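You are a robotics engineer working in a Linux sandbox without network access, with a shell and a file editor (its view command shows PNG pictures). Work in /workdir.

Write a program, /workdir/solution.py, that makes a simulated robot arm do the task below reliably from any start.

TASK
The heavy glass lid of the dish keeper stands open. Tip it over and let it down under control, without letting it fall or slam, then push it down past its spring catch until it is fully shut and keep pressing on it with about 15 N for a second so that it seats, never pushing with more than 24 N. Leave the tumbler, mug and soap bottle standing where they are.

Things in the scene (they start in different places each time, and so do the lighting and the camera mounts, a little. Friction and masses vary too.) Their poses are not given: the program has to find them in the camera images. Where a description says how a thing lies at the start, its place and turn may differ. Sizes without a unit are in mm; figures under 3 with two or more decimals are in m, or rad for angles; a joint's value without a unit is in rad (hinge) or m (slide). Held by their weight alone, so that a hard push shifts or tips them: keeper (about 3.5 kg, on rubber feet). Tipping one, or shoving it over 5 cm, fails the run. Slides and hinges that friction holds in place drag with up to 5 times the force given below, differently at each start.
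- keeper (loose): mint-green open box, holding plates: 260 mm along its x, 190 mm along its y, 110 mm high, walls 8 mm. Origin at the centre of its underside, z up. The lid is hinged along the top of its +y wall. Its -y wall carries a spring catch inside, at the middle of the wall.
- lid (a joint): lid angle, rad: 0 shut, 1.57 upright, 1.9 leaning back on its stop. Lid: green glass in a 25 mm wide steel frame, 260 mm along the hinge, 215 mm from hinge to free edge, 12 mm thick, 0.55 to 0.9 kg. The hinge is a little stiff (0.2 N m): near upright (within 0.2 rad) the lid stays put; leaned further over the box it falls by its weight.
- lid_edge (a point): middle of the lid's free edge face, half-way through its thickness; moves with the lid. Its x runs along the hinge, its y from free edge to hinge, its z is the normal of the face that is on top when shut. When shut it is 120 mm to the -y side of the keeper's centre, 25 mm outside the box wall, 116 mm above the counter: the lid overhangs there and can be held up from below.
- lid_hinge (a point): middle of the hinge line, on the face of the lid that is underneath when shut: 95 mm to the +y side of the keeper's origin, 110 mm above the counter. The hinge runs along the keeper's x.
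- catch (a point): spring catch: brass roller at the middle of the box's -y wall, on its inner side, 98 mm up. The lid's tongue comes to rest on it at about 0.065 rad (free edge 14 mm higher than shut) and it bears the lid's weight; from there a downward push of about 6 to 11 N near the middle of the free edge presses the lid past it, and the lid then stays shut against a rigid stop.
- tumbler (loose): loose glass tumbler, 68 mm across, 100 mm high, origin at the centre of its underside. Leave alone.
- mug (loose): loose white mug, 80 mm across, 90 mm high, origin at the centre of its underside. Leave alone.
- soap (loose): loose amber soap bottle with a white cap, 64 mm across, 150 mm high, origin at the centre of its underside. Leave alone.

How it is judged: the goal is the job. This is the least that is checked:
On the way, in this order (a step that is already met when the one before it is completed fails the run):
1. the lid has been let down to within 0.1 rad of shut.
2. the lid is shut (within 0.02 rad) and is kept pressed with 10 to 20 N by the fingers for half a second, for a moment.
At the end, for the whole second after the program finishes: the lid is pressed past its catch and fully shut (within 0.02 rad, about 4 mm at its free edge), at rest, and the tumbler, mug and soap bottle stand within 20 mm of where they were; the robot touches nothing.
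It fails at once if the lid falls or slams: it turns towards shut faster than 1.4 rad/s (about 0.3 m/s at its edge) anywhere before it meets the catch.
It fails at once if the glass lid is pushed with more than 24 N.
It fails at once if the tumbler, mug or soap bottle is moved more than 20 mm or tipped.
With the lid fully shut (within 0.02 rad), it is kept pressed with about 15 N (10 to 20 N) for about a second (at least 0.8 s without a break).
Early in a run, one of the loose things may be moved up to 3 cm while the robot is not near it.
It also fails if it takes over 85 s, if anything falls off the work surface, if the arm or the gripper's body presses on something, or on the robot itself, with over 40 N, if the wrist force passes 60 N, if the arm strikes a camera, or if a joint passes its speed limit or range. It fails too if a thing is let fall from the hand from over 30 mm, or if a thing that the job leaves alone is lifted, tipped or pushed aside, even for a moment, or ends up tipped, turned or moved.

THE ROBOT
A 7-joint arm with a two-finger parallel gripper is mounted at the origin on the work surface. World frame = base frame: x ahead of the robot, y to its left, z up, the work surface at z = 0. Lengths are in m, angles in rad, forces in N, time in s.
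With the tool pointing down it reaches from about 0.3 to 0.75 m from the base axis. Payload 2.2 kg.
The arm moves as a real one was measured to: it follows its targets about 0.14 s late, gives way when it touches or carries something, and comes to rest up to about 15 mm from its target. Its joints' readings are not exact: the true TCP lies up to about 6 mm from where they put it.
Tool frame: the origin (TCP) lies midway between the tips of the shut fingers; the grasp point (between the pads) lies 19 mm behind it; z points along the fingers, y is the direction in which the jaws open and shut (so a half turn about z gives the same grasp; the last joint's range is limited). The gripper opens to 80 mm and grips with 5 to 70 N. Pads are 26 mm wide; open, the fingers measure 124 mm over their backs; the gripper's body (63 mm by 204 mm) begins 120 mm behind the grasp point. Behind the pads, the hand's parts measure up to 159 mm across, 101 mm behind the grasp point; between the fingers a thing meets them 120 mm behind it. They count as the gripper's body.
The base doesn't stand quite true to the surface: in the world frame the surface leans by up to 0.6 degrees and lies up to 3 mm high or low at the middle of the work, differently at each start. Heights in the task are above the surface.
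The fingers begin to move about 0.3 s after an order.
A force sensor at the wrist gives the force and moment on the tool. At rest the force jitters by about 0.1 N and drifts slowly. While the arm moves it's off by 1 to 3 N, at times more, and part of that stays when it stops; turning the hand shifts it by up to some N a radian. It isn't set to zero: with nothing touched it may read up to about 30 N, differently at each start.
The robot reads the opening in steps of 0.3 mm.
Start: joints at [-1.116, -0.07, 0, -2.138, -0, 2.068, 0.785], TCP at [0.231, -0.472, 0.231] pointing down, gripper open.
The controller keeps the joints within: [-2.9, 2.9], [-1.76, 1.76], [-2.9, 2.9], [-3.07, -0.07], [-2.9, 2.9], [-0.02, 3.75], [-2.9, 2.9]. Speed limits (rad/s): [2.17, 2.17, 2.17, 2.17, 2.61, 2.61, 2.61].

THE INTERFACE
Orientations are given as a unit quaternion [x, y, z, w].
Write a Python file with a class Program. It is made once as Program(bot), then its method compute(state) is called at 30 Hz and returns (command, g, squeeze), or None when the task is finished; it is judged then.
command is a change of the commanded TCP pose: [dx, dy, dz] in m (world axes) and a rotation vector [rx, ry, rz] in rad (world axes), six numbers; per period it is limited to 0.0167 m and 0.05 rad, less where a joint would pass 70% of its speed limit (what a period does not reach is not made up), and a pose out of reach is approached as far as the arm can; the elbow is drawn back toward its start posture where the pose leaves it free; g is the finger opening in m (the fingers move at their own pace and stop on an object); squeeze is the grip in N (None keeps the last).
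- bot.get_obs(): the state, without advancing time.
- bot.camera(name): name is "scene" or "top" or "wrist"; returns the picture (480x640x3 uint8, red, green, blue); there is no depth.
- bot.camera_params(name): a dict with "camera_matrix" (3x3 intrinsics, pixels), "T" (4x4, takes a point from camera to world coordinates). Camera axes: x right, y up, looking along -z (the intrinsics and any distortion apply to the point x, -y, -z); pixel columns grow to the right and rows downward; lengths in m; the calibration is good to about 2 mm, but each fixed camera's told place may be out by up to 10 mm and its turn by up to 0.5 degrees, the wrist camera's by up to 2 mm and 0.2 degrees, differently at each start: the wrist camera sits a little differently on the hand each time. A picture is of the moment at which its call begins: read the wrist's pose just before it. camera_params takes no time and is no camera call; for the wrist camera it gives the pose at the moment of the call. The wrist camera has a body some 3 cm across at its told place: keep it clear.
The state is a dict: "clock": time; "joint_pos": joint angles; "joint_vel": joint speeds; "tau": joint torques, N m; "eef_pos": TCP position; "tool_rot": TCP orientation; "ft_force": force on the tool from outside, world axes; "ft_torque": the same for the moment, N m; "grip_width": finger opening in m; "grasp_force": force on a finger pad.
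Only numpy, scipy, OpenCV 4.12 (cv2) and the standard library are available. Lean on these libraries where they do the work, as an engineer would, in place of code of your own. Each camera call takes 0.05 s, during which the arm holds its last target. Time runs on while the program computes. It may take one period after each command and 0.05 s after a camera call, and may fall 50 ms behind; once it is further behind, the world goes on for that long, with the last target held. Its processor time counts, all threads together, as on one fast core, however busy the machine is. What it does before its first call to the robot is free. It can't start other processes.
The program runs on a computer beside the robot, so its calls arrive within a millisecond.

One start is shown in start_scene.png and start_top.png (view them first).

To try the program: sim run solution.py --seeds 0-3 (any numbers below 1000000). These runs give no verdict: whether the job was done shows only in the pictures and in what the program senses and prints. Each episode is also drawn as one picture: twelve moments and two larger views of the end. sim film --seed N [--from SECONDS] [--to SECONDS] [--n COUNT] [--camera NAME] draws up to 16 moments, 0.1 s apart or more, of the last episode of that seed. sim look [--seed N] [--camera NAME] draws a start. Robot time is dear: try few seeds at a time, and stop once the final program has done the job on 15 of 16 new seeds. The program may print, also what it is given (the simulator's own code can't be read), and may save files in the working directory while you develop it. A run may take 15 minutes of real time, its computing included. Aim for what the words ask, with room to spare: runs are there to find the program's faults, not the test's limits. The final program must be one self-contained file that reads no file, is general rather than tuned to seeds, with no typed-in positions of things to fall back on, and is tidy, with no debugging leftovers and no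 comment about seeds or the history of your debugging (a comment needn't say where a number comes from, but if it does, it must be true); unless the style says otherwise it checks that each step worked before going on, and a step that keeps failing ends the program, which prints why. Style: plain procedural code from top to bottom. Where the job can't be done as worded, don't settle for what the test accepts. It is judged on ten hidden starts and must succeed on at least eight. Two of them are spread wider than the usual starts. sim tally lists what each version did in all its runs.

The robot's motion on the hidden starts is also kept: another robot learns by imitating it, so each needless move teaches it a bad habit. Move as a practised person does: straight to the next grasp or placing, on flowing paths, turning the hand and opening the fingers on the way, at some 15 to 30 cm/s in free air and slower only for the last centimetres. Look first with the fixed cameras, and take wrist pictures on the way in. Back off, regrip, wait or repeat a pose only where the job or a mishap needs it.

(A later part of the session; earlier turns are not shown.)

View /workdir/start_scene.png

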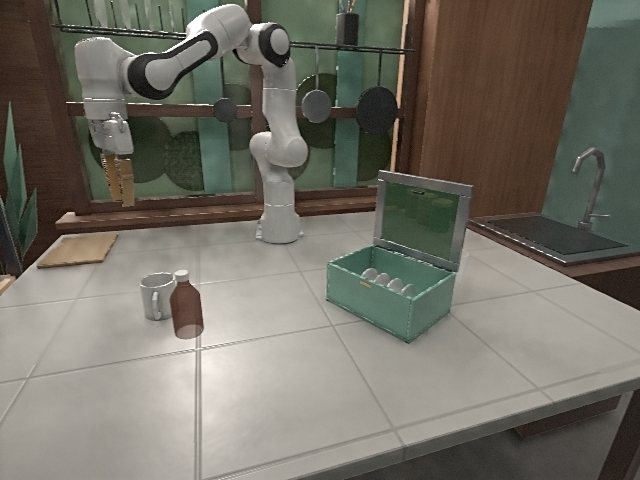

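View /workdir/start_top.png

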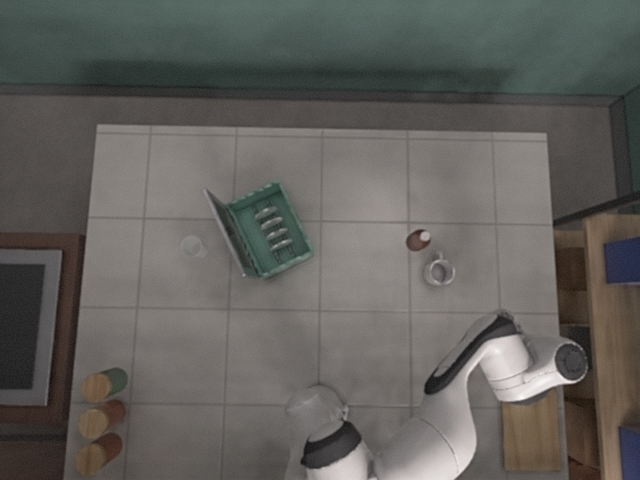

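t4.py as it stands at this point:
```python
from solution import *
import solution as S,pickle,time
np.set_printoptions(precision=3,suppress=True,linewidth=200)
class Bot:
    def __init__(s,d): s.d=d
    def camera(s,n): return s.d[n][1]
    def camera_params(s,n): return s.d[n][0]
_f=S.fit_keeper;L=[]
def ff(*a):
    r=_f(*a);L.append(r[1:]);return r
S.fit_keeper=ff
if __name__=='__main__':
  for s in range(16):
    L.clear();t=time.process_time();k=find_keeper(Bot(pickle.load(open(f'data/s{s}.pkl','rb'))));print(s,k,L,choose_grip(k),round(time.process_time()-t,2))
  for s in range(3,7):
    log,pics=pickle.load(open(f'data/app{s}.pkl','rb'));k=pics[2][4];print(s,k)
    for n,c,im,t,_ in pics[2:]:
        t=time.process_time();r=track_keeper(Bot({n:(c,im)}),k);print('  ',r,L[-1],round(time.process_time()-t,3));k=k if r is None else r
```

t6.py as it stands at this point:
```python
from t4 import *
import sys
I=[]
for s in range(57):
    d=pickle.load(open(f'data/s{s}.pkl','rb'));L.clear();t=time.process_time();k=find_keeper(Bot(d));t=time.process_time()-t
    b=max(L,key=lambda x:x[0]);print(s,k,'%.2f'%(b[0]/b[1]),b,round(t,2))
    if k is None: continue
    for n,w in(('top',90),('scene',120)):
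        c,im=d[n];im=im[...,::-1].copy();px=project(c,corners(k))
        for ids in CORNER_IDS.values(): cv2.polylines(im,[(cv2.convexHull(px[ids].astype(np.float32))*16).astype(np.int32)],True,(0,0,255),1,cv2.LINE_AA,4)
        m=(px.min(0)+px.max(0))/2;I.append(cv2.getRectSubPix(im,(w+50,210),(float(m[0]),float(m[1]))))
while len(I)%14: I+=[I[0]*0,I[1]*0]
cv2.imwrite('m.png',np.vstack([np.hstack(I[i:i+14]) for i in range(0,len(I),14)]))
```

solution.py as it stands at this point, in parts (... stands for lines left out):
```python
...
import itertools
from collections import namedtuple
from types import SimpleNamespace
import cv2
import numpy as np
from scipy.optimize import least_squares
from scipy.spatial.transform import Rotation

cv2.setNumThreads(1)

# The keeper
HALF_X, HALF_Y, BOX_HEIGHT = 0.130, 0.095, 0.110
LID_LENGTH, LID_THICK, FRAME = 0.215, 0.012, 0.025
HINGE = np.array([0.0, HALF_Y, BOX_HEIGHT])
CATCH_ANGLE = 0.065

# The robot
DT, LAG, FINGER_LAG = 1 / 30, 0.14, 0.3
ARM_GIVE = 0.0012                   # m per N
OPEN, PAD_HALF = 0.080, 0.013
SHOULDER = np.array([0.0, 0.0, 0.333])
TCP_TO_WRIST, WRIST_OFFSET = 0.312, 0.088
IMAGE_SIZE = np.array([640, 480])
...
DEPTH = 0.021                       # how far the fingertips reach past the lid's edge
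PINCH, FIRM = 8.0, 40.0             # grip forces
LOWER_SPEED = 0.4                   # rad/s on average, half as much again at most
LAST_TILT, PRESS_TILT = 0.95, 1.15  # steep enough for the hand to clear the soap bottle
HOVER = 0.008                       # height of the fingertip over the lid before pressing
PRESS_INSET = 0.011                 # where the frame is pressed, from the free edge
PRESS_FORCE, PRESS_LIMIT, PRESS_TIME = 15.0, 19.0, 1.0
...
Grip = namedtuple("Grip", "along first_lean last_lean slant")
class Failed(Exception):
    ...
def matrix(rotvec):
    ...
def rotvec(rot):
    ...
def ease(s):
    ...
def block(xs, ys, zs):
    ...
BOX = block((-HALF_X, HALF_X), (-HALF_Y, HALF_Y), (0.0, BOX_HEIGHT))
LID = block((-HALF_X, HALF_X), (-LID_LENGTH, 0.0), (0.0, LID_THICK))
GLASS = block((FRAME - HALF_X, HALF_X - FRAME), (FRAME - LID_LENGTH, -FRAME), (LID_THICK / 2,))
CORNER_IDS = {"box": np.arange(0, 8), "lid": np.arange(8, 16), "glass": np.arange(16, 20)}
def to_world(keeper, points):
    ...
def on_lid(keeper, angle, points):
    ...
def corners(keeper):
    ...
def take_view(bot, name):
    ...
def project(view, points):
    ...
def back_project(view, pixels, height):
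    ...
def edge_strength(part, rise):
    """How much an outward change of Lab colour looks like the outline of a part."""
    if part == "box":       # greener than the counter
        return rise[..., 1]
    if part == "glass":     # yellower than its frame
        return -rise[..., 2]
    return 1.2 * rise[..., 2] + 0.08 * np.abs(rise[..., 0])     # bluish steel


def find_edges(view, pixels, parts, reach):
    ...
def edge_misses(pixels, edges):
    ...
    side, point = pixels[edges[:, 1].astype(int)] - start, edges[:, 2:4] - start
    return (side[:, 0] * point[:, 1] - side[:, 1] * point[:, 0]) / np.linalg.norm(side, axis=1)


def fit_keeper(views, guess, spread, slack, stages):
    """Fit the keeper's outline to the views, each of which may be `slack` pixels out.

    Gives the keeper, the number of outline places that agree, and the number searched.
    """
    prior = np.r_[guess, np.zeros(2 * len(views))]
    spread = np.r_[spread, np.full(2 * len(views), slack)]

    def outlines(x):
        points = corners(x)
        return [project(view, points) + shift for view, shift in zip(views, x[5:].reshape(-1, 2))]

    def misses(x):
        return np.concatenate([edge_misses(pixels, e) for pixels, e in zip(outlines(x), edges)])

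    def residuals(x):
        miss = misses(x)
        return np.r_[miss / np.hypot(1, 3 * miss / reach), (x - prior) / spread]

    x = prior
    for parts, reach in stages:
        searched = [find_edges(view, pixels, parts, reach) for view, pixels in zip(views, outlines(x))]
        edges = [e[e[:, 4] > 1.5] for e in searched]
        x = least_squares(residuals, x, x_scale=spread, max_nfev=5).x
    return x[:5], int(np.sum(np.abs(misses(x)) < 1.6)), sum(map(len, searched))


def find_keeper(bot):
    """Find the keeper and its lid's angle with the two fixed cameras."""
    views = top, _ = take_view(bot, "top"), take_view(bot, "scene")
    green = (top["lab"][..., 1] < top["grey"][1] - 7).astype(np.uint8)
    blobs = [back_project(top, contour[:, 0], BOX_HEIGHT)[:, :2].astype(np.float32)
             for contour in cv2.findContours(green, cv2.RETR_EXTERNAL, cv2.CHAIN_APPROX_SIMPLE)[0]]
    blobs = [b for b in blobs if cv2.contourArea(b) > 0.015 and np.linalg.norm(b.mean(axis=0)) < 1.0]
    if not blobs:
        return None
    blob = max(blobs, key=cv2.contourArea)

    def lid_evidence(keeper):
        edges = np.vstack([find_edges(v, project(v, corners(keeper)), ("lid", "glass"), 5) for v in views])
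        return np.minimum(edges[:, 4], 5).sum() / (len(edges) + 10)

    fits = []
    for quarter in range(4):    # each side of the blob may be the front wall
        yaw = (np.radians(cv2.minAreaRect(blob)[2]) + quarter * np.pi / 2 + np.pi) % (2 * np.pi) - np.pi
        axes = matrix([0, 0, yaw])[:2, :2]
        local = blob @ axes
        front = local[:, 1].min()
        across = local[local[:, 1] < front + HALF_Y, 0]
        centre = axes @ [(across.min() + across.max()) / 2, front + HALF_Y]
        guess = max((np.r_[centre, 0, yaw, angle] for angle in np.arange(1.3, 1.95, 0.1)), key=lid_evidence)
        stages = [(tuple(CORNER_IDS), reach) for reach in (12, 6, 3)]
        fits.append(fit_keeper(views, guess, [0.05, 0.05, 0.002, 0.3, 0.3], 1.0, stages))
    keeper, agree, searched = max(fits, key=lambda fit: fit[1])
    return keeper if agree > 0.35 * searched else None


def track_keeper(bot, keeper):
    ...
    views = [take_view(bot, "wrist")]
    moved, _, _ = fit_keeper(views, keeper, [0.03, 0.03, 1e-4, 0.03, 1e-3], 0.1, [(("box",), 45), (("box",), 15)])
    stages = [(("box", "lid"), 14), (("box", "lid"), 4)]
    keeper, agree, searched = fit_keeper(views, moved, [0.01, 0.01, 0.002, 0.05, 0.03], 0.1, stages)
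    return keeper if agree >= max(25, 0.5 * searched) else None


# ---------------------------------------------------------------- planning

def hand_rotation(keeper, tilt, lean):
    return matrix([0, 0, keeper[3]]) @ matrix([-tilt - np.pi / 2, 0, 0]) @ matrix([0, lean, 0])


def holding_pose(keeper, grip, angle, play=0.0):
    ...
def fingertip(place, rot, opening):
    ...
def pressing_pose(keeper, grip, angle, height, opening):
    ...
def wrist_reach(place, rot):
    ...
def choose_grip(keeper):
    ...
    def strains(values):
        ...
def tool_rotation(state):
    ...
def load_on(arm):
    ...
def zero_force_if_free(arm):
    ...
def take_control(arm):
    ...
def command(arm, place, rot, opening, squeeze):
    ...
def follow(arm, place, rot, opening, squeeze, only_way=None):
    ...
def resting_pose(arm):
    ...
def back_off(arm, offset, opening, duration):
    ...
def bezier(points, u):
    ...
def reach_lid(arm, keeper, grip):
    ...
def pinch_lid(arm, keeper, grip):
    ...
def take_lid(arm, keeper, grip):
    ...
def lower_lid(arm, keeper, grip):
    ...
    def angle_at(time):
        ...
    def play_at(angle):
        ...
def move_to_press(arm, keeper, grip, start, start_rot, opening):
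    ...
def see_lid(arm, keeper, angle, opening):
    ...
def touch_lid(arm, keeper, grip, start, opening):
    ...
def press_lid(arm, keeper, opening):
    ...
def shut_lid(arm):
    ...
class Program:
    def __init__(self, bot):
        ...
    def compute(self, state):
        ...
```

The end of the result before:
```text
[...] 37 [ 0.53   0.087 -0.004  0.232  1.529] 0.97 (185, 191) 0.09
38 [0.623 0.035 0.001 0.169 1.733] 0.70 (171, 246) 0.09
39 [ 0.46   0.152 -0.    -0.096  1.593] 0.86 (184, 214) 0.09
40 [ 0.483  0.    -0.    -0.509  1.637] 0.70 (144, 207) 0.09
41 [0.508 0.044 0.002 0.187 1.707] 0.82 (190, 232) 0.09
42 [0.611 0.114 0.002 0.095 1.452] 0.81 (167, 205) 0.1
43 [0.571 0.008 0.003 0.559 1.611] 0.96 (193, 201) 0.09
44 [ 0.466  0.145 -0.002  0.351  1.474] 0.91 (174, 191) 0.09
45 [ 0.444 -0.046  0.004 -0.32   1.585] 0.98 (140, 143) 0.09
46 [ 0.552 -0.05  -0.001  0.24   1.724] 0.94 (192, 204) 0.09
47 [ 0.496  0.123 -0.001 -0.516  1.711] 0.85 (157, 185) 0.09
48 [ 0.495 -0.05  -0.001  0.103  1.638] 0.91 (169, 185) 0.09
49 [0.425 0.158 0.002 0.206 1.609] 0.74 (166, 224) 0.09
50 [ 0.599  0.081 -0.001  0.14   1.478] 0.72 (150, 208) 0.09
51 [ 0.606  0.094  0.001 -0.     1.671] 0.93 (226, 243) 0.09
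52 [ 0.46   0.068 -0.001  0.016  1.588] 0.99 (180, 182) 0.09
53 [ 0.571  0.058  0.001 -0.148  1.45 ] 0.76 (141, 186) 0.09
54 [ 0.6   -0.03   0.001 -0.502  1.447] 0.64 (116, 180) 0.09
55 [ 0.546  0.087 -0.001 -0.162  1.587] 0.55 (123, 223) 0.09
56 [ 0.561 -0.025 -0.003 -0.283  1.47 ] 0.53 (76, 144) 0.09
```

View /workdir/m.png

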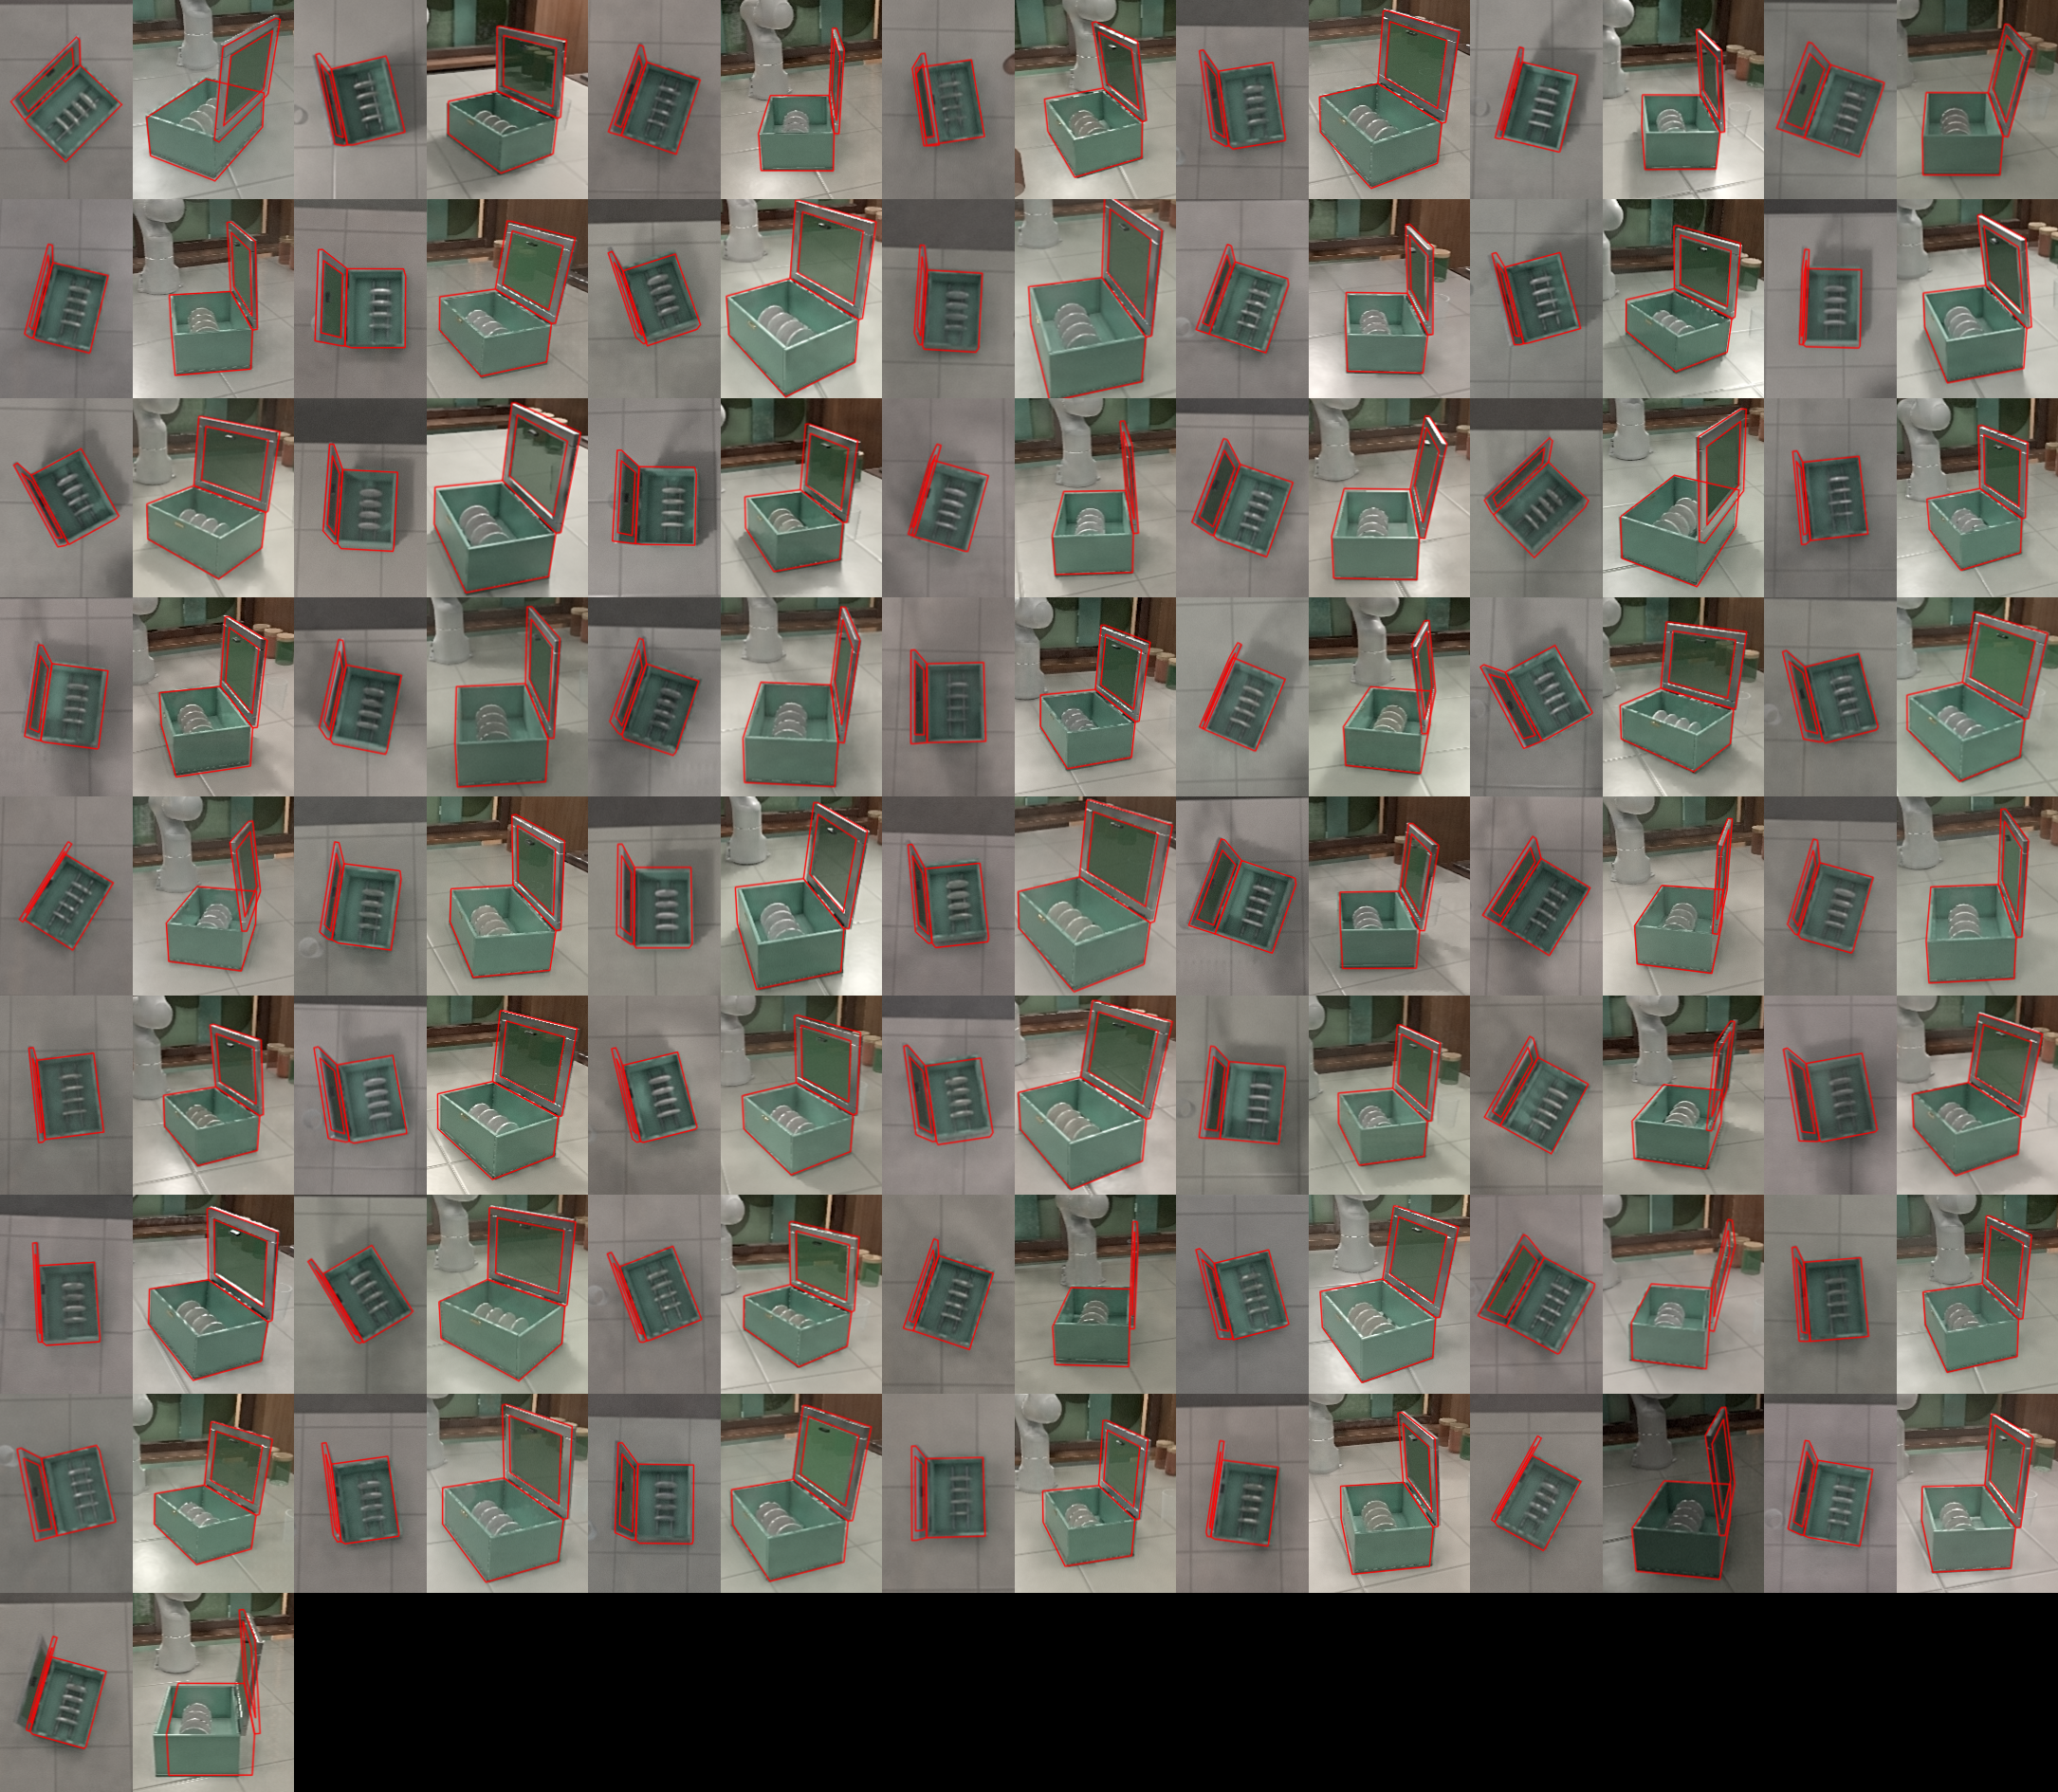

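```bash
cd /workdir; python3 t6.py > before.txt; python3 - <<'E'
s=open('solution.py').read()
def rep(a,b):
    global s
    assert s.count(a)==1,a
    s=s.replace(a,b)
rep("    Gives the keeper, the number of outline places that agree, and the number searched.\n","    Gives the keeper and, for each part, the share of its outline that the views bear out.\n")
rep('''    return x[:5], int(np.sum(np.abs(misses(x)) < 1.6)), sum(map(len, searched))
''','''    tried = np.vstack(searched)[:, 0]
    agreed = np.vstack(edges)[np.abs(misses(x)) < 2.0, 0]
    return x[:5], {part: np.isin(agreed, ids).sum() / (np.isin(tried, ids).sum() + 2)
                   for part, ids in CORNER_IDS.items()}
''')
a=s.index("    def lid_evidence");b=s.index("# ---------------------------------------------------------------- planning")
s=s[:a]+'''    fits = []
    spread = [0.05, 0.05, 0.002, 0.3, 0.3]
    for quarter in range(4):    # any side of the blob may be the front wall
        yaw = (np.radians(cv2.minAreaRect(blob)[2]) + quarter * np.pi / 2 + np.pi) % (2 * np.pi) - np.pi
        axes = matrix([0, 0, yaw])[:2, :2]
        local = blob @ axes
        front = local[:, 1].min()
        across = local[local[:, 1] < front + HALF_Y, 0]
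        centre = axes @ [(across.min() + across.max()) / 2, front + HALF_Y]
        stages = [(("box",), reach) for reach in (20, 10, 5)]
        fits.append(fit_keeper(views, np.r_[centre, 0, yaw, np.pi / 2], spread, 1.0, stages))
    boxes = sorted(fits, key=lambda fit: -fit[1]["box"])[:2]
    stages = [(tuple(CORNER_IDS), reach) for reach in (10, 6, 3)]
    fits = [fit_keeper(views, np.r_[box[:4], angle], spread, 1.0, stages) for box, _ in boxes for angle in OPEN_ANGLES]
    keeper, share = max(fits, key=agreement)
    return keeper if share["box"] > 0.5 and share["lid"] > 0.2 else None


def track_keeper(bot, keeper):
    """Update the keeper from a wrist picture; None if the picture does not bear it out."""
    views = [take_view(bot, "wrist")]
    box, _ = fit_keeper(views, keeper, [0.03, 0.03, 1e-4, 0.03, 1e-3], 0.1, [(("box",), 48), (("box",), 16)])

    def fit_lid(angle):
        stages = [(("box", "lid"), 16), (("box", "lid"), 4)]
        return fit_keeper(views, np.r_[box[:4], angle], [0.004, 0.004, 0.002, 0.03, 0.05], 0.1, stages)

    keeper, share = fit = fit_lid(box[4])
    if min(share["box"], share["lid"]) < 0.55:
        others = [fit_lid(box[4] + change) for change in (-0.2, -0.1, 0.1, 0.2) if box[4] + change > -0.05]
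        keeper, share = max([fit] + others, key=agreement)
    return keeper if share["box"] > 0.55 and share["lid"] > 0.35 else None


'''+s[b:]
rep('''def find_keeper(bot):''','''def agreement(fit):
    share = fit[1]
    return share["box"] + share["lid"] + 0.3 * share["glass"]


def find_keeper(bot):''')
rep("CATCH_ANGLE = 0.065\n","CATCH_ANGLE = 0.065\nOPEN_ANGLES = (1.4, 1.55, 1.7, 1.85)    # starting guesses that span the angles at which the lid stays up\n")
rep("    return 1.2 * rise[..., 2] + 0.08 * np.abs(rise[..., 0])     # bluish steel","    return 1.2 * rise[..., 2] + np.abs(rise[..., :2]) @ [0.13, 0.3]     # bluish steel")
open('solution.py','w').write(s)
t=open('t6.py').read().replace("b=max(L,key=lambda x:x[0]);print(s,k,'%.2f'%(b[0]/b[1]),b,round(t,2))","A=sorted(L[4:],key=lambda x:-agreement((0,x[0])));print(s,k,np.array(list(A[0][0].values())),np.sort([x[0]['box'] for x in L[:4]]),np.round([max(agreement((0,x[0])) for x in L[a:a+4]) for a in (4,8)],2),round(t,2))")
open('t6.py','w').write(t)
E
python3 t6.py > after.txt; paste <(cut -d']' -f1 before.txt) <(cut -d' ' -f2- after.txt)
cat > t7.py <<'E'
from t4 import *
rng=np.random.default_rng(0)
for fn in [f'run{s}' for s in (0,1,2,3,4,6,8,9,10,11)]+['bad103']:
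    log,pics=pickle.load(open(f'data/{fn}.pkl','rb'))
    k=[l for l in log if l['ph']=='lower_lid'][0]['loc']['keeper'].copy()
    if fn=='bad103': k=np.array([.542,-.06,-.004,-.296,1.68])
    out=[]
    for i,(n,c,im,t,_) in enumerate(pics[2:]):
        low=i>=len(pics)-4;k0=k.copy()
        if low:k0[4]=(.065,.0325)[i-len(pics)+4]
        b=Bot({n:(c,im)});L.clear();r=track_keeper(b,k0);sh=L[1][0]
        if r is None: out.append('REJ %.2f/%.2f'%(sh['box'],sh['lid']));continue
        ok=rej=bad=0;T=0
        for j in range(8):
            a=rng.uniform(0,6.3);m=.006 if low else .032
            g=k0+[m*np.cos(a),m*np.sin(a),rng.normal()*.002,rng.normal()*.015,rng.uniform(-1,1)*(.02 if low else .08)]
            if not low: g[:2]+=r[:2]-k0[:2]
            t0=time.process_time();q=track_keeper(b,g);T=max(T,time.process_time()-t0)
            if q is None:rej+=1
            elif np.abs(corners(q)-corners(r)).max()>.006:bad+=1
        out.append('%.3f %.2f/%.2f r%db%d'%(r[4],sh['box'],sh['lid'],rej,bad))
    print(fn,' | '.join(out),round(T,3))
E
python3 t7.py
```

```text
0 [ 0.533 -0.075  0.004 -0.79   1.677	[ 0.534 -0.075  0.006 -0.791  1.659] [0.98  0.825 0.778] [0.435 0.436 0.69  0.979] [2.04 0.99] 0.31
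1 [ 0.491  0.18  -0.003  0.22   1.503	[ 0.49   0.181 -0.006  0.22   1.504] [0.977 0.891 0.935] [0.494 0.619 0.977 0.977] [2.15 1.18] 0.25
2 [ 0.454  0.001  0.001 -0.308  1.601	[ 0.454  0.001  0.001 -0.309  1.6  ] [0.954 0.893 0.   ] [0.265 0.447 0.943 0.977] [1.85 1.08] 0.24
3 [ 0.458 -0.095 -0.002  0.172  1.44 	[ 0.458 -0.095 -0.003  0.172  1.442] [0.941 0.932 0.462] [0.151 0.446 0.713 0.921] [2.01 1.03] 0.25
4 [0.617 0.11  0.003 0.17  1.611	[0.617 0.11  0.005 0.171 1.612] [0.863 0.942 0.702] [0.6   0.602 0.812 0.863] [2.02 1.1 ] 0.23
5 [ 0.471  0.109  0.    -0.253  1.431	[ 0.471  0.109  0.    -0.256  1.43 ] [0.944 0.964 0.2  ] [0.441 0.577 0.919 0.944] [1.97 1.09] 0.22
6 [ 0.531  0.072  0.001 -0.313  1.737	[ 0.531  0.072  0.002 -0.315  1.736] [0.978 0.938 0.797] [0.265 0.646 0.978 0.978] [2.15 1.03] 0.21
7 [ 0.487  0.028  0.002 -0.208  1.506	[ 0.487  0.028  0.002 -0.21   1.506] [0.978 0.772 0.316] [0.557 0.575 0.933 0.978] [1.84 1.22] 0.23
8 [ 0.57   0.216 -0.004  0.026  1.687	[ 0.57   0.216 -0.006  0.026  1.685] [0.935 0.972 0.964] [0.378 0.581 0.654 0.935] [2.2  1.07] 0.23
9 [ 0.642 -0.015  0.     0.295  1.643	[ 0.642 -0.015  0.     0.295  1.644] [0.896 0.955 0.926] [0.404 0.602 0.812 0.896] [2.13 1.08] 0.23
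10 [ 0.693 -0.035 -0.001 -0.035  1.574	[ 0.693 -0.035 -0.002 -0.035  1.573] [0.835 0.97  0.608] [0.225 0.49  0.814 0.871] [1.01 1.99] 0.24
11 [ 0.513  0.175 -0.002 -0.322  1.459	[ 0.513  0.175 -0.004 -0.325  1.458] [0.978 0.81  0.289] [0.426 0.45  0.795 0.978] [1.87 1.1 ] 0.23
12 [ 0.454  0.158 -0.003  0.271  1.488	[ 0.454  0.158 -0.005  0.271  1.488] [0.977 0.855 0.818] [0.393 0.576 0.92  0.977] [2.08 1.06] 0.23
13 [ 0.587  0.045  0.001 -0.036  1.431	[ 0.587  0.045  0.    -0.038  1.432] [0.968 0.919 0.14 ] [0.5   0.506 0.856 0.968] [1.93 1.13] 0.23
14 [0.531 0.041 0.    0.527 1.639	[ 0.531  0.041 -0.001  0.528  1.639] [0.966 0.953 0.784] [0.473 0.562 0.965 0.977] [2.15 1.13] 0.23
15 [ 0.672  0.058 -0.003 -0.037  1.595	[ 0.676  0.057 -0.004 -0.045  1.563] [0.969 0.884 0.569] [0.431 0.519 0.969 0.97 ] [1.36 2.02] 0.23
16 [ 0.504  0.162 -0.001 -0.038  1.615	[ 0.504  0.163 -0.003 -0.038  1.615] [0.977 0.953 0.541] [0.506 0.545 0.805 0.977] [2.09 1.05] 0.22
17 [ 0.501 -0.057 -0.002 -0.262  1.482	[ 0.501 -0.057 -0.004 -0.261  1.482] [0.978 0.86  0.   ] [0.449 0.543 0.967 0.978] [1.84 1.13] 0.23
18 [ 0.572  0.002 -0.002 -0.321  1.716	[ 0.571  0.002 -0.004 -0.322  1.717] [0.978 0.968 0.333] [0.527 0.603 0.675 0.978] [2.05 1.08] 0.23
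19 [ 0.634  0.011  0.002 -0.783  1.512	[ 0.633  0.009  0.001 -0.783  1.512] [0.818 0.648 0.354] [0.305 0.545 0.84  0.97 ] [1.57 1.  ] 0.23
20 [ 0.425  0.044 -0.001  0.112  1.561	[ 0.424  0.044 -0.001  0.112  1.561] [0.977 0.966 0.897] [0.407 0.513 0.943 0.977] [2.21 1.11] 0.23
21 [ 0.541  0.061  0.003 -0.148  1.615	[ 0.543  0.06   0.005 -0.155  1.597] [0.9   0.871 0.653] [0.439 0.553 0.878 0.926] [1.13 1.97] 0.23
22 [ 0.627  0.    -0.001 -0.21   1.566	[ 0.627  0.    -0.002 -0.211  1.567] [0.969 0.806 0.295] [0.382 0.537 0.878 0.959] [1.86 1.07] 0.23
23 [ 0.619 -0.036  0.001 -0.309  1.629	[ 0.619 -0.036  0.002 -0.309  1.628] [0.908 0.952 0.23 ] [0.304 0.47  0.908 0.918] [0.95 1.93] 0.21
24 [ 0.446  0.09  -0.001  0.049  1.603	[ 0.449  0.087 -0.002  0.038  1.558] [0.977 0.82  0.95 ] [0.476 0.519 0.977 0.978] [1.16 2.08] 0.22
25 [ 0.488 -0.03  -0.002 -0.422  1.444	[ 0.488 -0.03  -0.004 -0.424  1.442] [0.943 0.885 0.474] [0.279 0.407 0.843 0.921] [1.97 1.02] 0.21
26 [ 0.487  0.134 -0.003  0.519  1.678	[ 0.488  0.135 -0.005  0.517  1.662] [0.976 0.818 0.679] [0.558 0.591 0.963 0.976] [2.   1.22] 0.23
27 [ 0.567  0.074 -0.001  0.275  1.696	[ 0.567  0.074 -0.002  0.276  1.697] [0.935 0.897 0.915] [0.512 0.607 0.902 0.957] [2.11 1.17] 0.23
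28 [ 0.462  0.033  0.    -0.533  1.433	[ 0.462  0.033  0.001 -0.53   1.428] [0.89  0.88  0.081] [0.534 0.566 0.787 0.88 ] [1.79 1.07] 0.23
29 [ 0.617  0.168 -0.003 -0.15   1.463	[ 0.617  0.168 -0.006 -0.15   1.465] [0.978 0.953 0.778] [0.382 0.41  0.927 0.978] [2.16 1.1 ] 0.23
30 [ 0.613 -0.029 -0.001 -0.023  1.682	[ 0.611 -0.028 -0.004 -0.02   1.686] [0.845 0.924 0.188] [0.346 0.566 0.835 0.861] [1.06 1.83] 0.23
31 [0.67  0.101 0.005 0.134 1.616	[0.672 0.1   0.007 0.122 1.588] [0.927 0.87  0.857] [0.343 0.552 0.758 0.927] [2.05 1.11] 0.22
32 [ 0.531  0.177  0.001 -0.348  1.634	[ 0.531  0.176  0.002 -0.349  1.632] [0.978 0.891 0.5  ] [0.725 0.776 0.976 0.978] [2.02 1.05] 0.22
33 [ 0.524  0.048  0.    -0.53   1.606	[ 0.523  0.048 -0.    -0.53   1.607] [0.924 0.796 0.824] [0.5   0.598 0.641 0.894] [1.97 0.89] 0.21
34 [ 0.597  0.003 -0.    -0.251  1.578	[ 0.597  0.003 -0.    -0.25   1.579] [0.905 0.902 0.233] [0.294 0.39  0.84  0.937] [1.88 1.01] 0.22
35 [0.434 0.093 0.    0.111 1.458	[0.434 0.093 0.    0.111 1.459] [0.977 0.966 0.795] [0.494 0.532 0.955 0.977] [2.18 1.17] 0.22
36 [ 0.581  0.152 -0.001  0.196  1.639	[ 0.58   0.152 -0.002  0.196  1.64 ] [0.978 0.956 0.619] [0.483 0.612 0.968 0.978] [2.12 1.17] 0.22
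37 [ 0.53   0.087 -0.004  0.232  1.529	[ 0.53   0.087 -0.006  0.232  1.528] [0.978 0.937 0.911] [0.402 0.595 0.922 0.978] [2.19 1.21] 0.22
38 [0.623 0.035 0.001 0.169 1.733	[0.623 0.035 0.001 0.17  1.734] [0.885 0.812 0.54 ] [0.422 0.588 0.711 0.875] [1.86 1.  ] 0.22
39 [ 0.46   0.152 -0.    -0.096  1.593	[ 0.46   0.153 -0.    -0.095  1.594] [0.977 0.952 0.614] [0.392 0.584 0.977 0.977] [2.11 1.11] 0.23
40 [ 0.483  0.    -0.    -0.509  1.637	[ 0.483  0.    -0.001 -0.507  1.636] [0.891 0.922 0.426] [0.453 0.575 0.807 0.88 ] [1.94 1.17] 0.23
41 [0.508 0.044 0.002 0.187 1.707	[0.508 0.044 0.003 0.187 1.706] [0.978 0.955 0.487] [0.398 0.598 0.957 0.978] [2.08 1.12] 0.23
42 [0.611 0.114 0.002 0.095 1.452	[0.611 0.114 0.002 0.095 1.451] [0.916 0.939 0.94 ] [0.488 0.614 0.947 0.968] [2.14 1.17] 0.23
43 [0.571 0.008 0.003 0.559 1.611	[0.571 0.008 0.003 0.558 1.61 ] [0.978 0.938 0.887] [0.56  0.57  0.966 0.978] [2.18 1.11] 0.23
44 [ 0.466  0.145 -0.002  0.351  1.474	[ 0.466  0.145 -0.003  0.35   1.474] [0.966 0.873 0.956] [0.393 0.565 0.92  0.966] [2.13 1.24] 0.22
45 [ 0.444 -0.046  0.004 -0.32   1.585	[ 0.444 -0.046  0.007 -0.32   1.584] [0.978 0.929 0.   ] [0.257 0.556 0.955 0.978] [1.91 1.29] 0.22
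46 [ 0.552 -0.05  -0.001  0.24   1.724	[ 0.552 -0.05  -0.003  0.24   1.724] [0.979 0.97  0.857] [0.388 0.543 0.959 0.979] [2.21 1.06] 0.22
47 [ 0.496  0.123 -0.001 -0.516  1.711	[ 0.495  0.123 -0.002 -0.515  1.711] [0.978 0.714 0.919] [0.265 0.471 0.578 0.978] [1.97 0.89] 0.23
48 [ 0.495 -0.05  -0.001  0.103  1.638	[ 0.495 -0.05  -0.001  0.102  1.638] [0.978 0.967 0.659] [0.341 0.506 0.936 0.978] [2.14 1.01] 0.23
49 [0.425 0.158 0.002 0.206 1.609	[0.428 0.156 0.003 0.199 1.565] [0.966 0.831 0.461] [0.44  0.63  0.953 0.977] [1.94 1.14] 0.23
50 [ 0.599  0.081 -0.001  0.14   1.478	[ 0.599  0.081 -0.002  0.141  1.478] [0.866 0.833 0.49 ] [0.563 0.612 0.897 0.939] [1.14 1.85] 0.24
51 [ 0.606  0.094  0.001 -0.     1.671	[ 0.606  0.094  0.    -0.001  1.67 ] [0.865 0.971 0.94 ] [0.34  0.506 0.543 0.865] [2.12 0.81] 0.23
52 [ 0.46   0.068 -0.001  0.016  1.588	[ 0.46   0.068 -0.001  0.015  1.588] [0.977 0.967 0.923] [0.408 0.56  0.945 0.977] [2.22 1.18] 0.23
53 [ 0.571  0.058  0.001 -0.148  1.45 	[ 0.571  0.058  0.    -0.148  1.449] [0.848 0.915 0.415] [0.187 0.55  0.851 0.87 ] [1.89 1.05] 0.23
54 [ 0.6   -0.03   0.001 -0.502  1.447	[ 0.599 -0.03   0.001 -0.501  1.446] [0.871 0.78  0.   ] [0.578 0.58  0.755 0.845] [1.65 0.9 ] 0.23
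55 [ 0.546  0.087 -0.001 -0.162  1.587	[ 0.545  0.088 -0.003 -0.163  1.587] [0.86  0.79  0.095] [0.304 0.444 0.593 0.88 ] [1.68 1.15] 0.24
56 [ 0.561 -0.025 -0.003 -0.283  1.47 	[ 0.552 -0.043 -0.007 -0.311  1.66 ] [0.925 0.767 0.466] [0.449 0.527 0.575 0.957] [1.83 0.98] 0.23
run0 1.672 0.95/0.93 r0b2 | 1.674 0.95/0.93 r1b0 | 1.676 0.94/0.62 r1b0 | 1.675 0.91/0.62 r2b0 | 1.673 0.94/0.73 r5b1 | 0.068 0.90/0.94 r0b0 | 0.002 0.83/0.85 r0b0 0.022
run1 1.522 0.95/0.86 r0b3 | 1.518 0.95/0.77 r0b0 | 1.515 0.95/0.76 r0b0 | 1.515 0.94/0.72 r0b0 | 1.514 0.94/0.93 r1b2 | 0.066 0.70/0.87 r0b0 | REJ 0.47/0.85 0.022
run2 1.605 0.95/0.85 r0b0 | 1.602 0.95/0.69 r0b0 | 1.603 0.94/0.73 r1b0 | 1.600 0.94/0.73 r0b0 | 1.607 0.94/0.62 r4b0 | 0.062 0.84/0.90 r0b0 | -0.002 0.86/0.90 r0b0 0.021
run3 1.447 0.95/0.94 r0b0 | 1.444 0.95/0.91 r0b0 | 1.444 0.94/0.85 r1b0 | 1.442 0.94/0.70 r1b1 | 1.446 0.94/0.83 r1b0 | 0.065 0.90/0.95 r0b0 | -0.005 0.81/0.90 r0b0 0.023
run4 1.602 0.93/0.90 r0b0 | 1.614 0.95/0.93 r0b0 | 1.614 0.95/0.82 r0b0 | 1.611 0.94/0.77 r0b0 | 1.605 0.94/0.84 r1b3 | 0.072 0.90/0.93 r0b0 | 0.008 0.86/0.88 r0b0 0.02
run6 1.737 0.92/0.91 r0b0 | 1.742 0.94/0.88 r0b1 | 1.743 0.91/0.86 r0b0 | 1.739 0.91/0.82 r0b0 | 1.736 0.94/0.87 r0b0 | 0.066 0.94/0.94 r0b0 | 0.001 0.93/0.92 r0b0 0.019
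run8 1.699 0.95/0.88 r0b0 | 1.703 0.95/0.74 r0b0 | 1.704 0.94/0.82 r0b0 | 1.703 0.94/0.49 r0b0 | 1.701 0.94/0.61 r0b0 | 0.079 0.91/0.95 r0b0 | 0.001 0.86/0.95 r0b0 0.019
run9 1.650 0.93/0.87 r0b0 | 1.649 0.95/0.81 r0b1 | 1.648 0.95/0.87 r0b1 | 1.650 0.94/0.67 r1b0 | 1.647 0.94/0.68 r0b1 | 0.073 0.86/0.95 r0b0 | 0.007 0.86/0.88 r0b0 0.018
run10 1.579 0.95/0.93 r0b0 | 1.581 0.95/0.95 r0b0 | 1.579 0.95/0.85 r0b0 | 1.573 0.94/0.78 r1b0 | 1.571 0.94/0.83 r2b1 | 0.070 0.91/0.92 r0b0 | 0.005 0.90/0.93 r0b0 0.017
run11 1.435 0.84/0.59 r0b0 | 1.485 0.95/0.52 r0b0 | 1.475 0.94/0.71 r1b0 | 1.474 0.94/0.56 r0b5 | 1.473 0.94/0.64 r1b0 | 0.071 0.83/0.85 r0b0 | 0.008 0.83/0.76 r0b0 0.017
bad103 1.696 0.95/0.71 r0b0 | 1.695 0.95/0.67 r0b0 | 1.694 0.94/0.67 r1b0 | 1.692 0.94/0.68 r2b0 | 1.697 0.94/0.68 r3b0 | 1.695 0.95/0.63 r1b0 | 1.696 0.94/0.67 r1b0 | 1.695 0.94/0.61 r0b1 | 1.694 0.94/0.71 r1b0 | 1.699 0.94/0.78 r5b0 | 0.065 0.94/0.85 r0b0 | 0.002 0.68/0.83 r0b0 0.018
```

```bash
cd /workdir; sed -i 's/elif np.abs(corners(q)-corners(r)).max()>.006:bad+=1/elif np.abs(corners(q)-corners(r)).max()>.006:bad+=1;print("      bad",i,(q-r)*1e3,np.array(list(L[-1][0].values())))/' t7.py; python3 t7.py | grep '  bad'; cat > t8.py <<'E'
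from t4 import *
I=[]
for fn,i in (('run1',-1),('bad103',-1),('run11',5)):
    log,pics=pickle.load(open(f'data/{fn}.pkl','rb'));k=log[-1]['loc']['keeper'].copy();k[4]=0.0
    if i>0:k=[l for l in log if l['ph']=='lower_lid'][0]['loc']['keeper']
    n,c,im,t,_=pics[i];v=take_view(Bot({n:(c,im)}),n);px=project(v,corners(k));e=find_edges(v,px,('box','lid'),6)
    o=im[...,::-1].copy()
    for p in e: cv2.circle(o,(int(p[2]),int(p[3])),2,(0,255,255) if p[4]>1.5 else (0,0,255),-1)
    print(e[e[:,0]<8,4].round(1));I.append(o)
cv2.imwrite('m.png',np.hstack(I))
E
python3 t8.py
```

View /workdir/m.png

```text
      bad 0 [ -0.413  -0.126  -0.535   8.923 -50.981] [0.951 0.568 0.   ]
      bad 0 [ -0.446  -0.183  -0.609   9.305 -50.798] [0.951 0.591 0.   ]
      bad 4 [ -0.67   -0.527  -1.227  -1.277 -43.153] [0.941 0.026 0.   ]
      bad 0 [ -0.036  -0.114  -0.281  -0.812 -46.563] [0.947 0.609 0.   ]
      bad 0 [ -0.073  -0.065   0.865   0.296 -49.893] [0.947 0.591 0.   ]
      bad 0 [ -0.047  -0.108   0.195  -0.052 -47.807] [0.947 0.143 0.   ]
      bad 4 [   0.096   -0.356    0.134    2.433 -127.627] [0.944 0.182 0.   ]
      bad 4 [   0.132   -0.442   -0.169    1.885 -129.505] [0.944 0.209 0.   ]
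      bad 3 [  0.782  -0.897  -2.792  -3.296 -40.098] [0.941 0.083 0.   ]
      bad 4 [ -0.238  -2.578  -3.936   4.603 -62.015] [0.943 0.116 0.   ]
      bad 4 [ -0.717  -1.11   -1.228   2.966 -43.712] [0.943 0.098 0.   ]
      bad 4 [ -0.547  -1.487  -2.112   1.727 -41.163] [0.943 0.073 0.   ]
      bad 1 [  2.151  -1.962  -6.243  17.097 -16.466] [0.8   0.756 0.   ]
      bad 1 [ -0.108   0.101   0.854  -1.434 -52.878] [0.955 0.161 0.   ]
      bad 2 [ -0.233   0.515   0.989  -6.398 -51.103] [0.947 0.111 0.   ]
      bad 4 [  0.014  -0.048  -0.138  -3.738 -47.063] [0.943 0.053 0.   ]
      bad 4 [ -0.692  -3.228  -5.876  20.666 -39.997] [0.941 0.205 0.   ]
      bad 3 [ -0.125  -0.52   -1.063  -2.573 -47.18 ] [0.943 0.078 0.   ]
      bad 3 [ -0.179  -0.738  -1.707  -2.438 -45.686] [0.943 0.042 0.   ]
      bad 3 [ -0.126  -0.427  -0.798  -2.662 -47.764] [0.943 0.118 0.   ]
      bad 3 [ -0.151  -0.623  -1.365  -2.575 -46.441] [0.943 0.078 0.   ]
      bad 3 [ -0.053   0.054   0.575  -2.733 -51.019] [0.943 0.137 0.   ]
      bad 7 [  0.685   0.35    0.439 -12.494  52.822] [0.941 0.102 0.   ]
[1.8 1.3 1.3 1.1 1.8 1.4 1.3 1.4 2.  1.8 1.1 2.2 2.3 2.1 1.9 1.7]
[2.  1.4 1.5 1.4 1.6 1.6 1.7 1.7 1.8 1.7 1.6 1.4 1.3 1.1 1.7 1.8 1.7 1.6 1.8 1.4 2.  2.4 2.6 2.5 2.3 2.2]
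[5.4 5.  5.  5.2 5.1 5.1 5.2 5.1 5.3 4.7 5.1 5.3 4.8 4.4 4.9 4.  4.2 4.2 4.5 4.9 5.1 5.1 5.  4.8 5.  5.2 5.  5.  5.  4.7 4.9 4.9 5.1]
```

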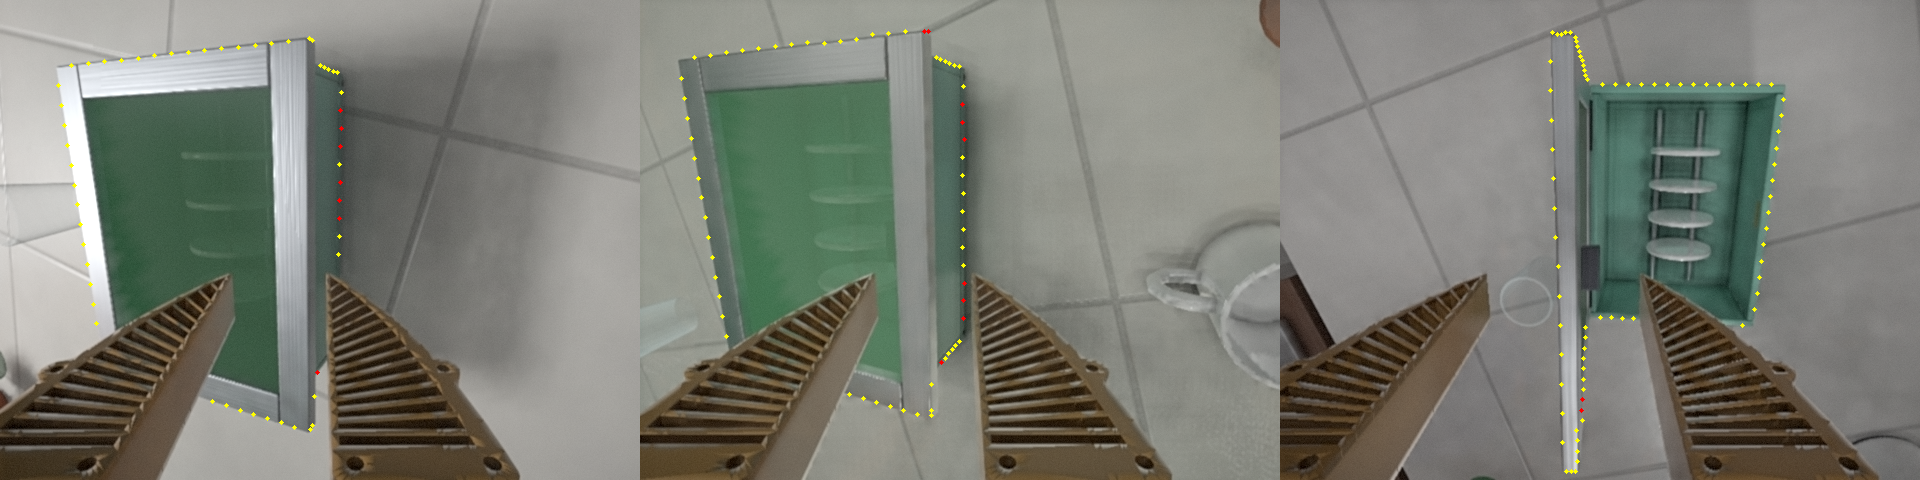

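```bash
cd /workdir; python3 - <<'E'
s=open('solution.py').read()
def rep(a,b):
    global s
    assert s.count(a)==1,a
    s=s.replace(a,b)
rep("        return rise[..., 1]\n","        return 1.8 * rise[..., 1]\n")
rep('''    if min(share["box"], share["lid"]) < 0.55:
        others = [fit_lid(box[4] + change) for change in (-0.2, -0.1, 0.1, 0.2) if box[4] + change > -0.05]
        keeper, share = max([fit] + others, key=agreement)
    return keeper if share["box"] > 0.55 and share["lid"] > 0.35 else None
''','''    if share["lid"] < 0.75:
        angles = box[4] + np.array([-0.18, -0.11, -0.05, 0.05, 0.11, 0.18])
        keeper, share = max([fit] + [fit_lid(angle) for angle in angles[angles > -0.05]], key=agreement)
    return keeper if min(share["box"], share["lid"]) > 0.35 and share["box"] + share["lid"] > 1.25 else None
''')
rep('share["box"] > 0.5 and share["lid"] > 0.2','share["box"] > 0.5 and share["lid"] > 0.4')
open('solution.py','w').write(s)
E
python3 t7.py; python3 t6.py > after2.txt; python3 - <<'E'
import re,numpy as np
f=lambda n:np.array([[float(x) for x in re.findall(r'-?\d+\.?\d*',l)] for l in open(n)])
a,b=f('after.txt'),f('after2.txt');print(np.abs(a-b)[:,1:6].max(0),b[:,6:8].min(0),np.abs(b[:,13]-b[:,14]).min())
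E
```

```text
run0 1.672 0.95/0.93 r0b0 | 1.674 0.95/0.93 r0b0 | 1.676 0.94/0.62 r0b0 | 1.674 0.94/0.62 r0b0 | 1.673 0.94/0.73 r0b0 | 0.068 0.93/0.94 r0b0 | 0.002 0.91/0.88 r0b0 0.02
run1 1.522 0.95/0.86 r0b0 | 1.518 0.95/0.77 r0b0 | 1.515 0.95/0.76 r0b0 | 1.515 0.94/0.72 r0b0 | 1.514 0.94/0.93 r0b0 | 0.066 0.93/0.87 r0b0 | -0.001 0.84/0.88 r0b0 0.018
run2 1.605 0.95/0.85 r0b0 | 1.602 0.95/0.69 r0b0 | 1.603 0.94/0.73 r0b0 | 1.600 0.94/0.73 r0b0 | 1.607 0.94/0.62 r0b0 | 0.062 0.94/0.90 r0b0 | -0.002 0.91/0.90 r0b0 0.015
run3 1.447 0.95/0.94 r0b0 | 1.444 0.95/0.91 r0b0 | 1.444 0.94/0.85 r0b0 | 1.442 0.94/0.70 r0b0 | 1.446 0.94/0.83 r0b0 | 0.065 0.90/0.95 r0b0 | -0.005 0.86/0.93 r0b0 0.017
run4 1.602 0.93/0.90 r0b0 | 1.614 0.95/0.93 r0b0 | 1.614 0.95/0.82 r0b0 | 1.611 0.94/0.77 r0b0 | 1.605 0.94/0.84 r0b0 | 0.072 0.90/0.93 r0b0 | 0.008 0.86/0.88 r0b0 0.017
      bad 0 [  0.281  -0.562  -2.917  13.188 -23.256] [0.947 0.857 0.   ]
run6 1.737 0.92/0.91 r0b1 | 1.742 0.94/0.88 r0b0 | 1.743 0.91/0.86 r0b0 | 1.739 0.91/0.82 r0b0 | 1.736 0.94/0.87 r0b0 | 0.066 0.94/0.94 r0b0 | 0.001 0.93/0.92 r0b0 0.017
run8 1.699 0.95/0.88 r0b0 | 1.703 0.95/0.74 r0b0 | 1.704 0.94/0.82 r0b0 | 1.703 0.94/0.49 r0b0 | 1.701 0.94/0.61 r1b0 | 0.079 0.94/0.95 r0b0 | 0.001 0.90/0.95 r0b0 0.017
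run9 1.650 0.93/0.87 r0b0 | 1.649 0.95/0.81 r0b0 | 1.648 0.95/0.87 r0b0 | 1.650 0.94/0.67 r0b0 | 1.647 0.94/0.68 r0b0 | 0.074 0.94/0.95 r0b0 | 0.007 0.90/0.88 r0b0 0.017
run10 1.579 0.95/0.93 r0b0 | 1.581 0.95/0.95 r0b0 | 1.579 0.95/0.85 r0b0 | 1.573 0.94/0.78 r0b0 | 1.571 0.94/0.83 r0b0 | 0.070 0.94/0.92 r0b0 | 0.005 0.90/0.93 r0b0 0.017
run11 1.435 0.84/0.59 r0b0 | 1.486 0.95/0.52 r0b0 | 1.475 0.94/0.71 r0b0 | 1.474 0.94/0.56 r0b0 | 1.473 0.94/0.64 r0b0 | 0.071 0.94/0.85 r0b0 | 0.008 0.91/0.76 r0b0 0.055
bad103 1.696 0.95/0.71 r0b0 | 1.695 0.95/0.67 r0b0 | 1.694 0.94/0.67 r0b0 | 1.692 0.94/0.68 r0b0 | 1.696 0.94/0.68 r0b0 | 1.695 0.95/0.63 r0b0 | 1.696 0.94/0.67 r0b0 | 1.695 0.94/0.61 r0b0 | 1.694 0.94/0.71 r0b0 | 1.699 0.94/0.78 r0b0 | 0.065 0.94/0.85 r0b0 | 0.002 0.93/0.80 r0b0 0.023
[0.001 0.001 0.001 0.002 0.002] [0.828 0.648] 0.54
```

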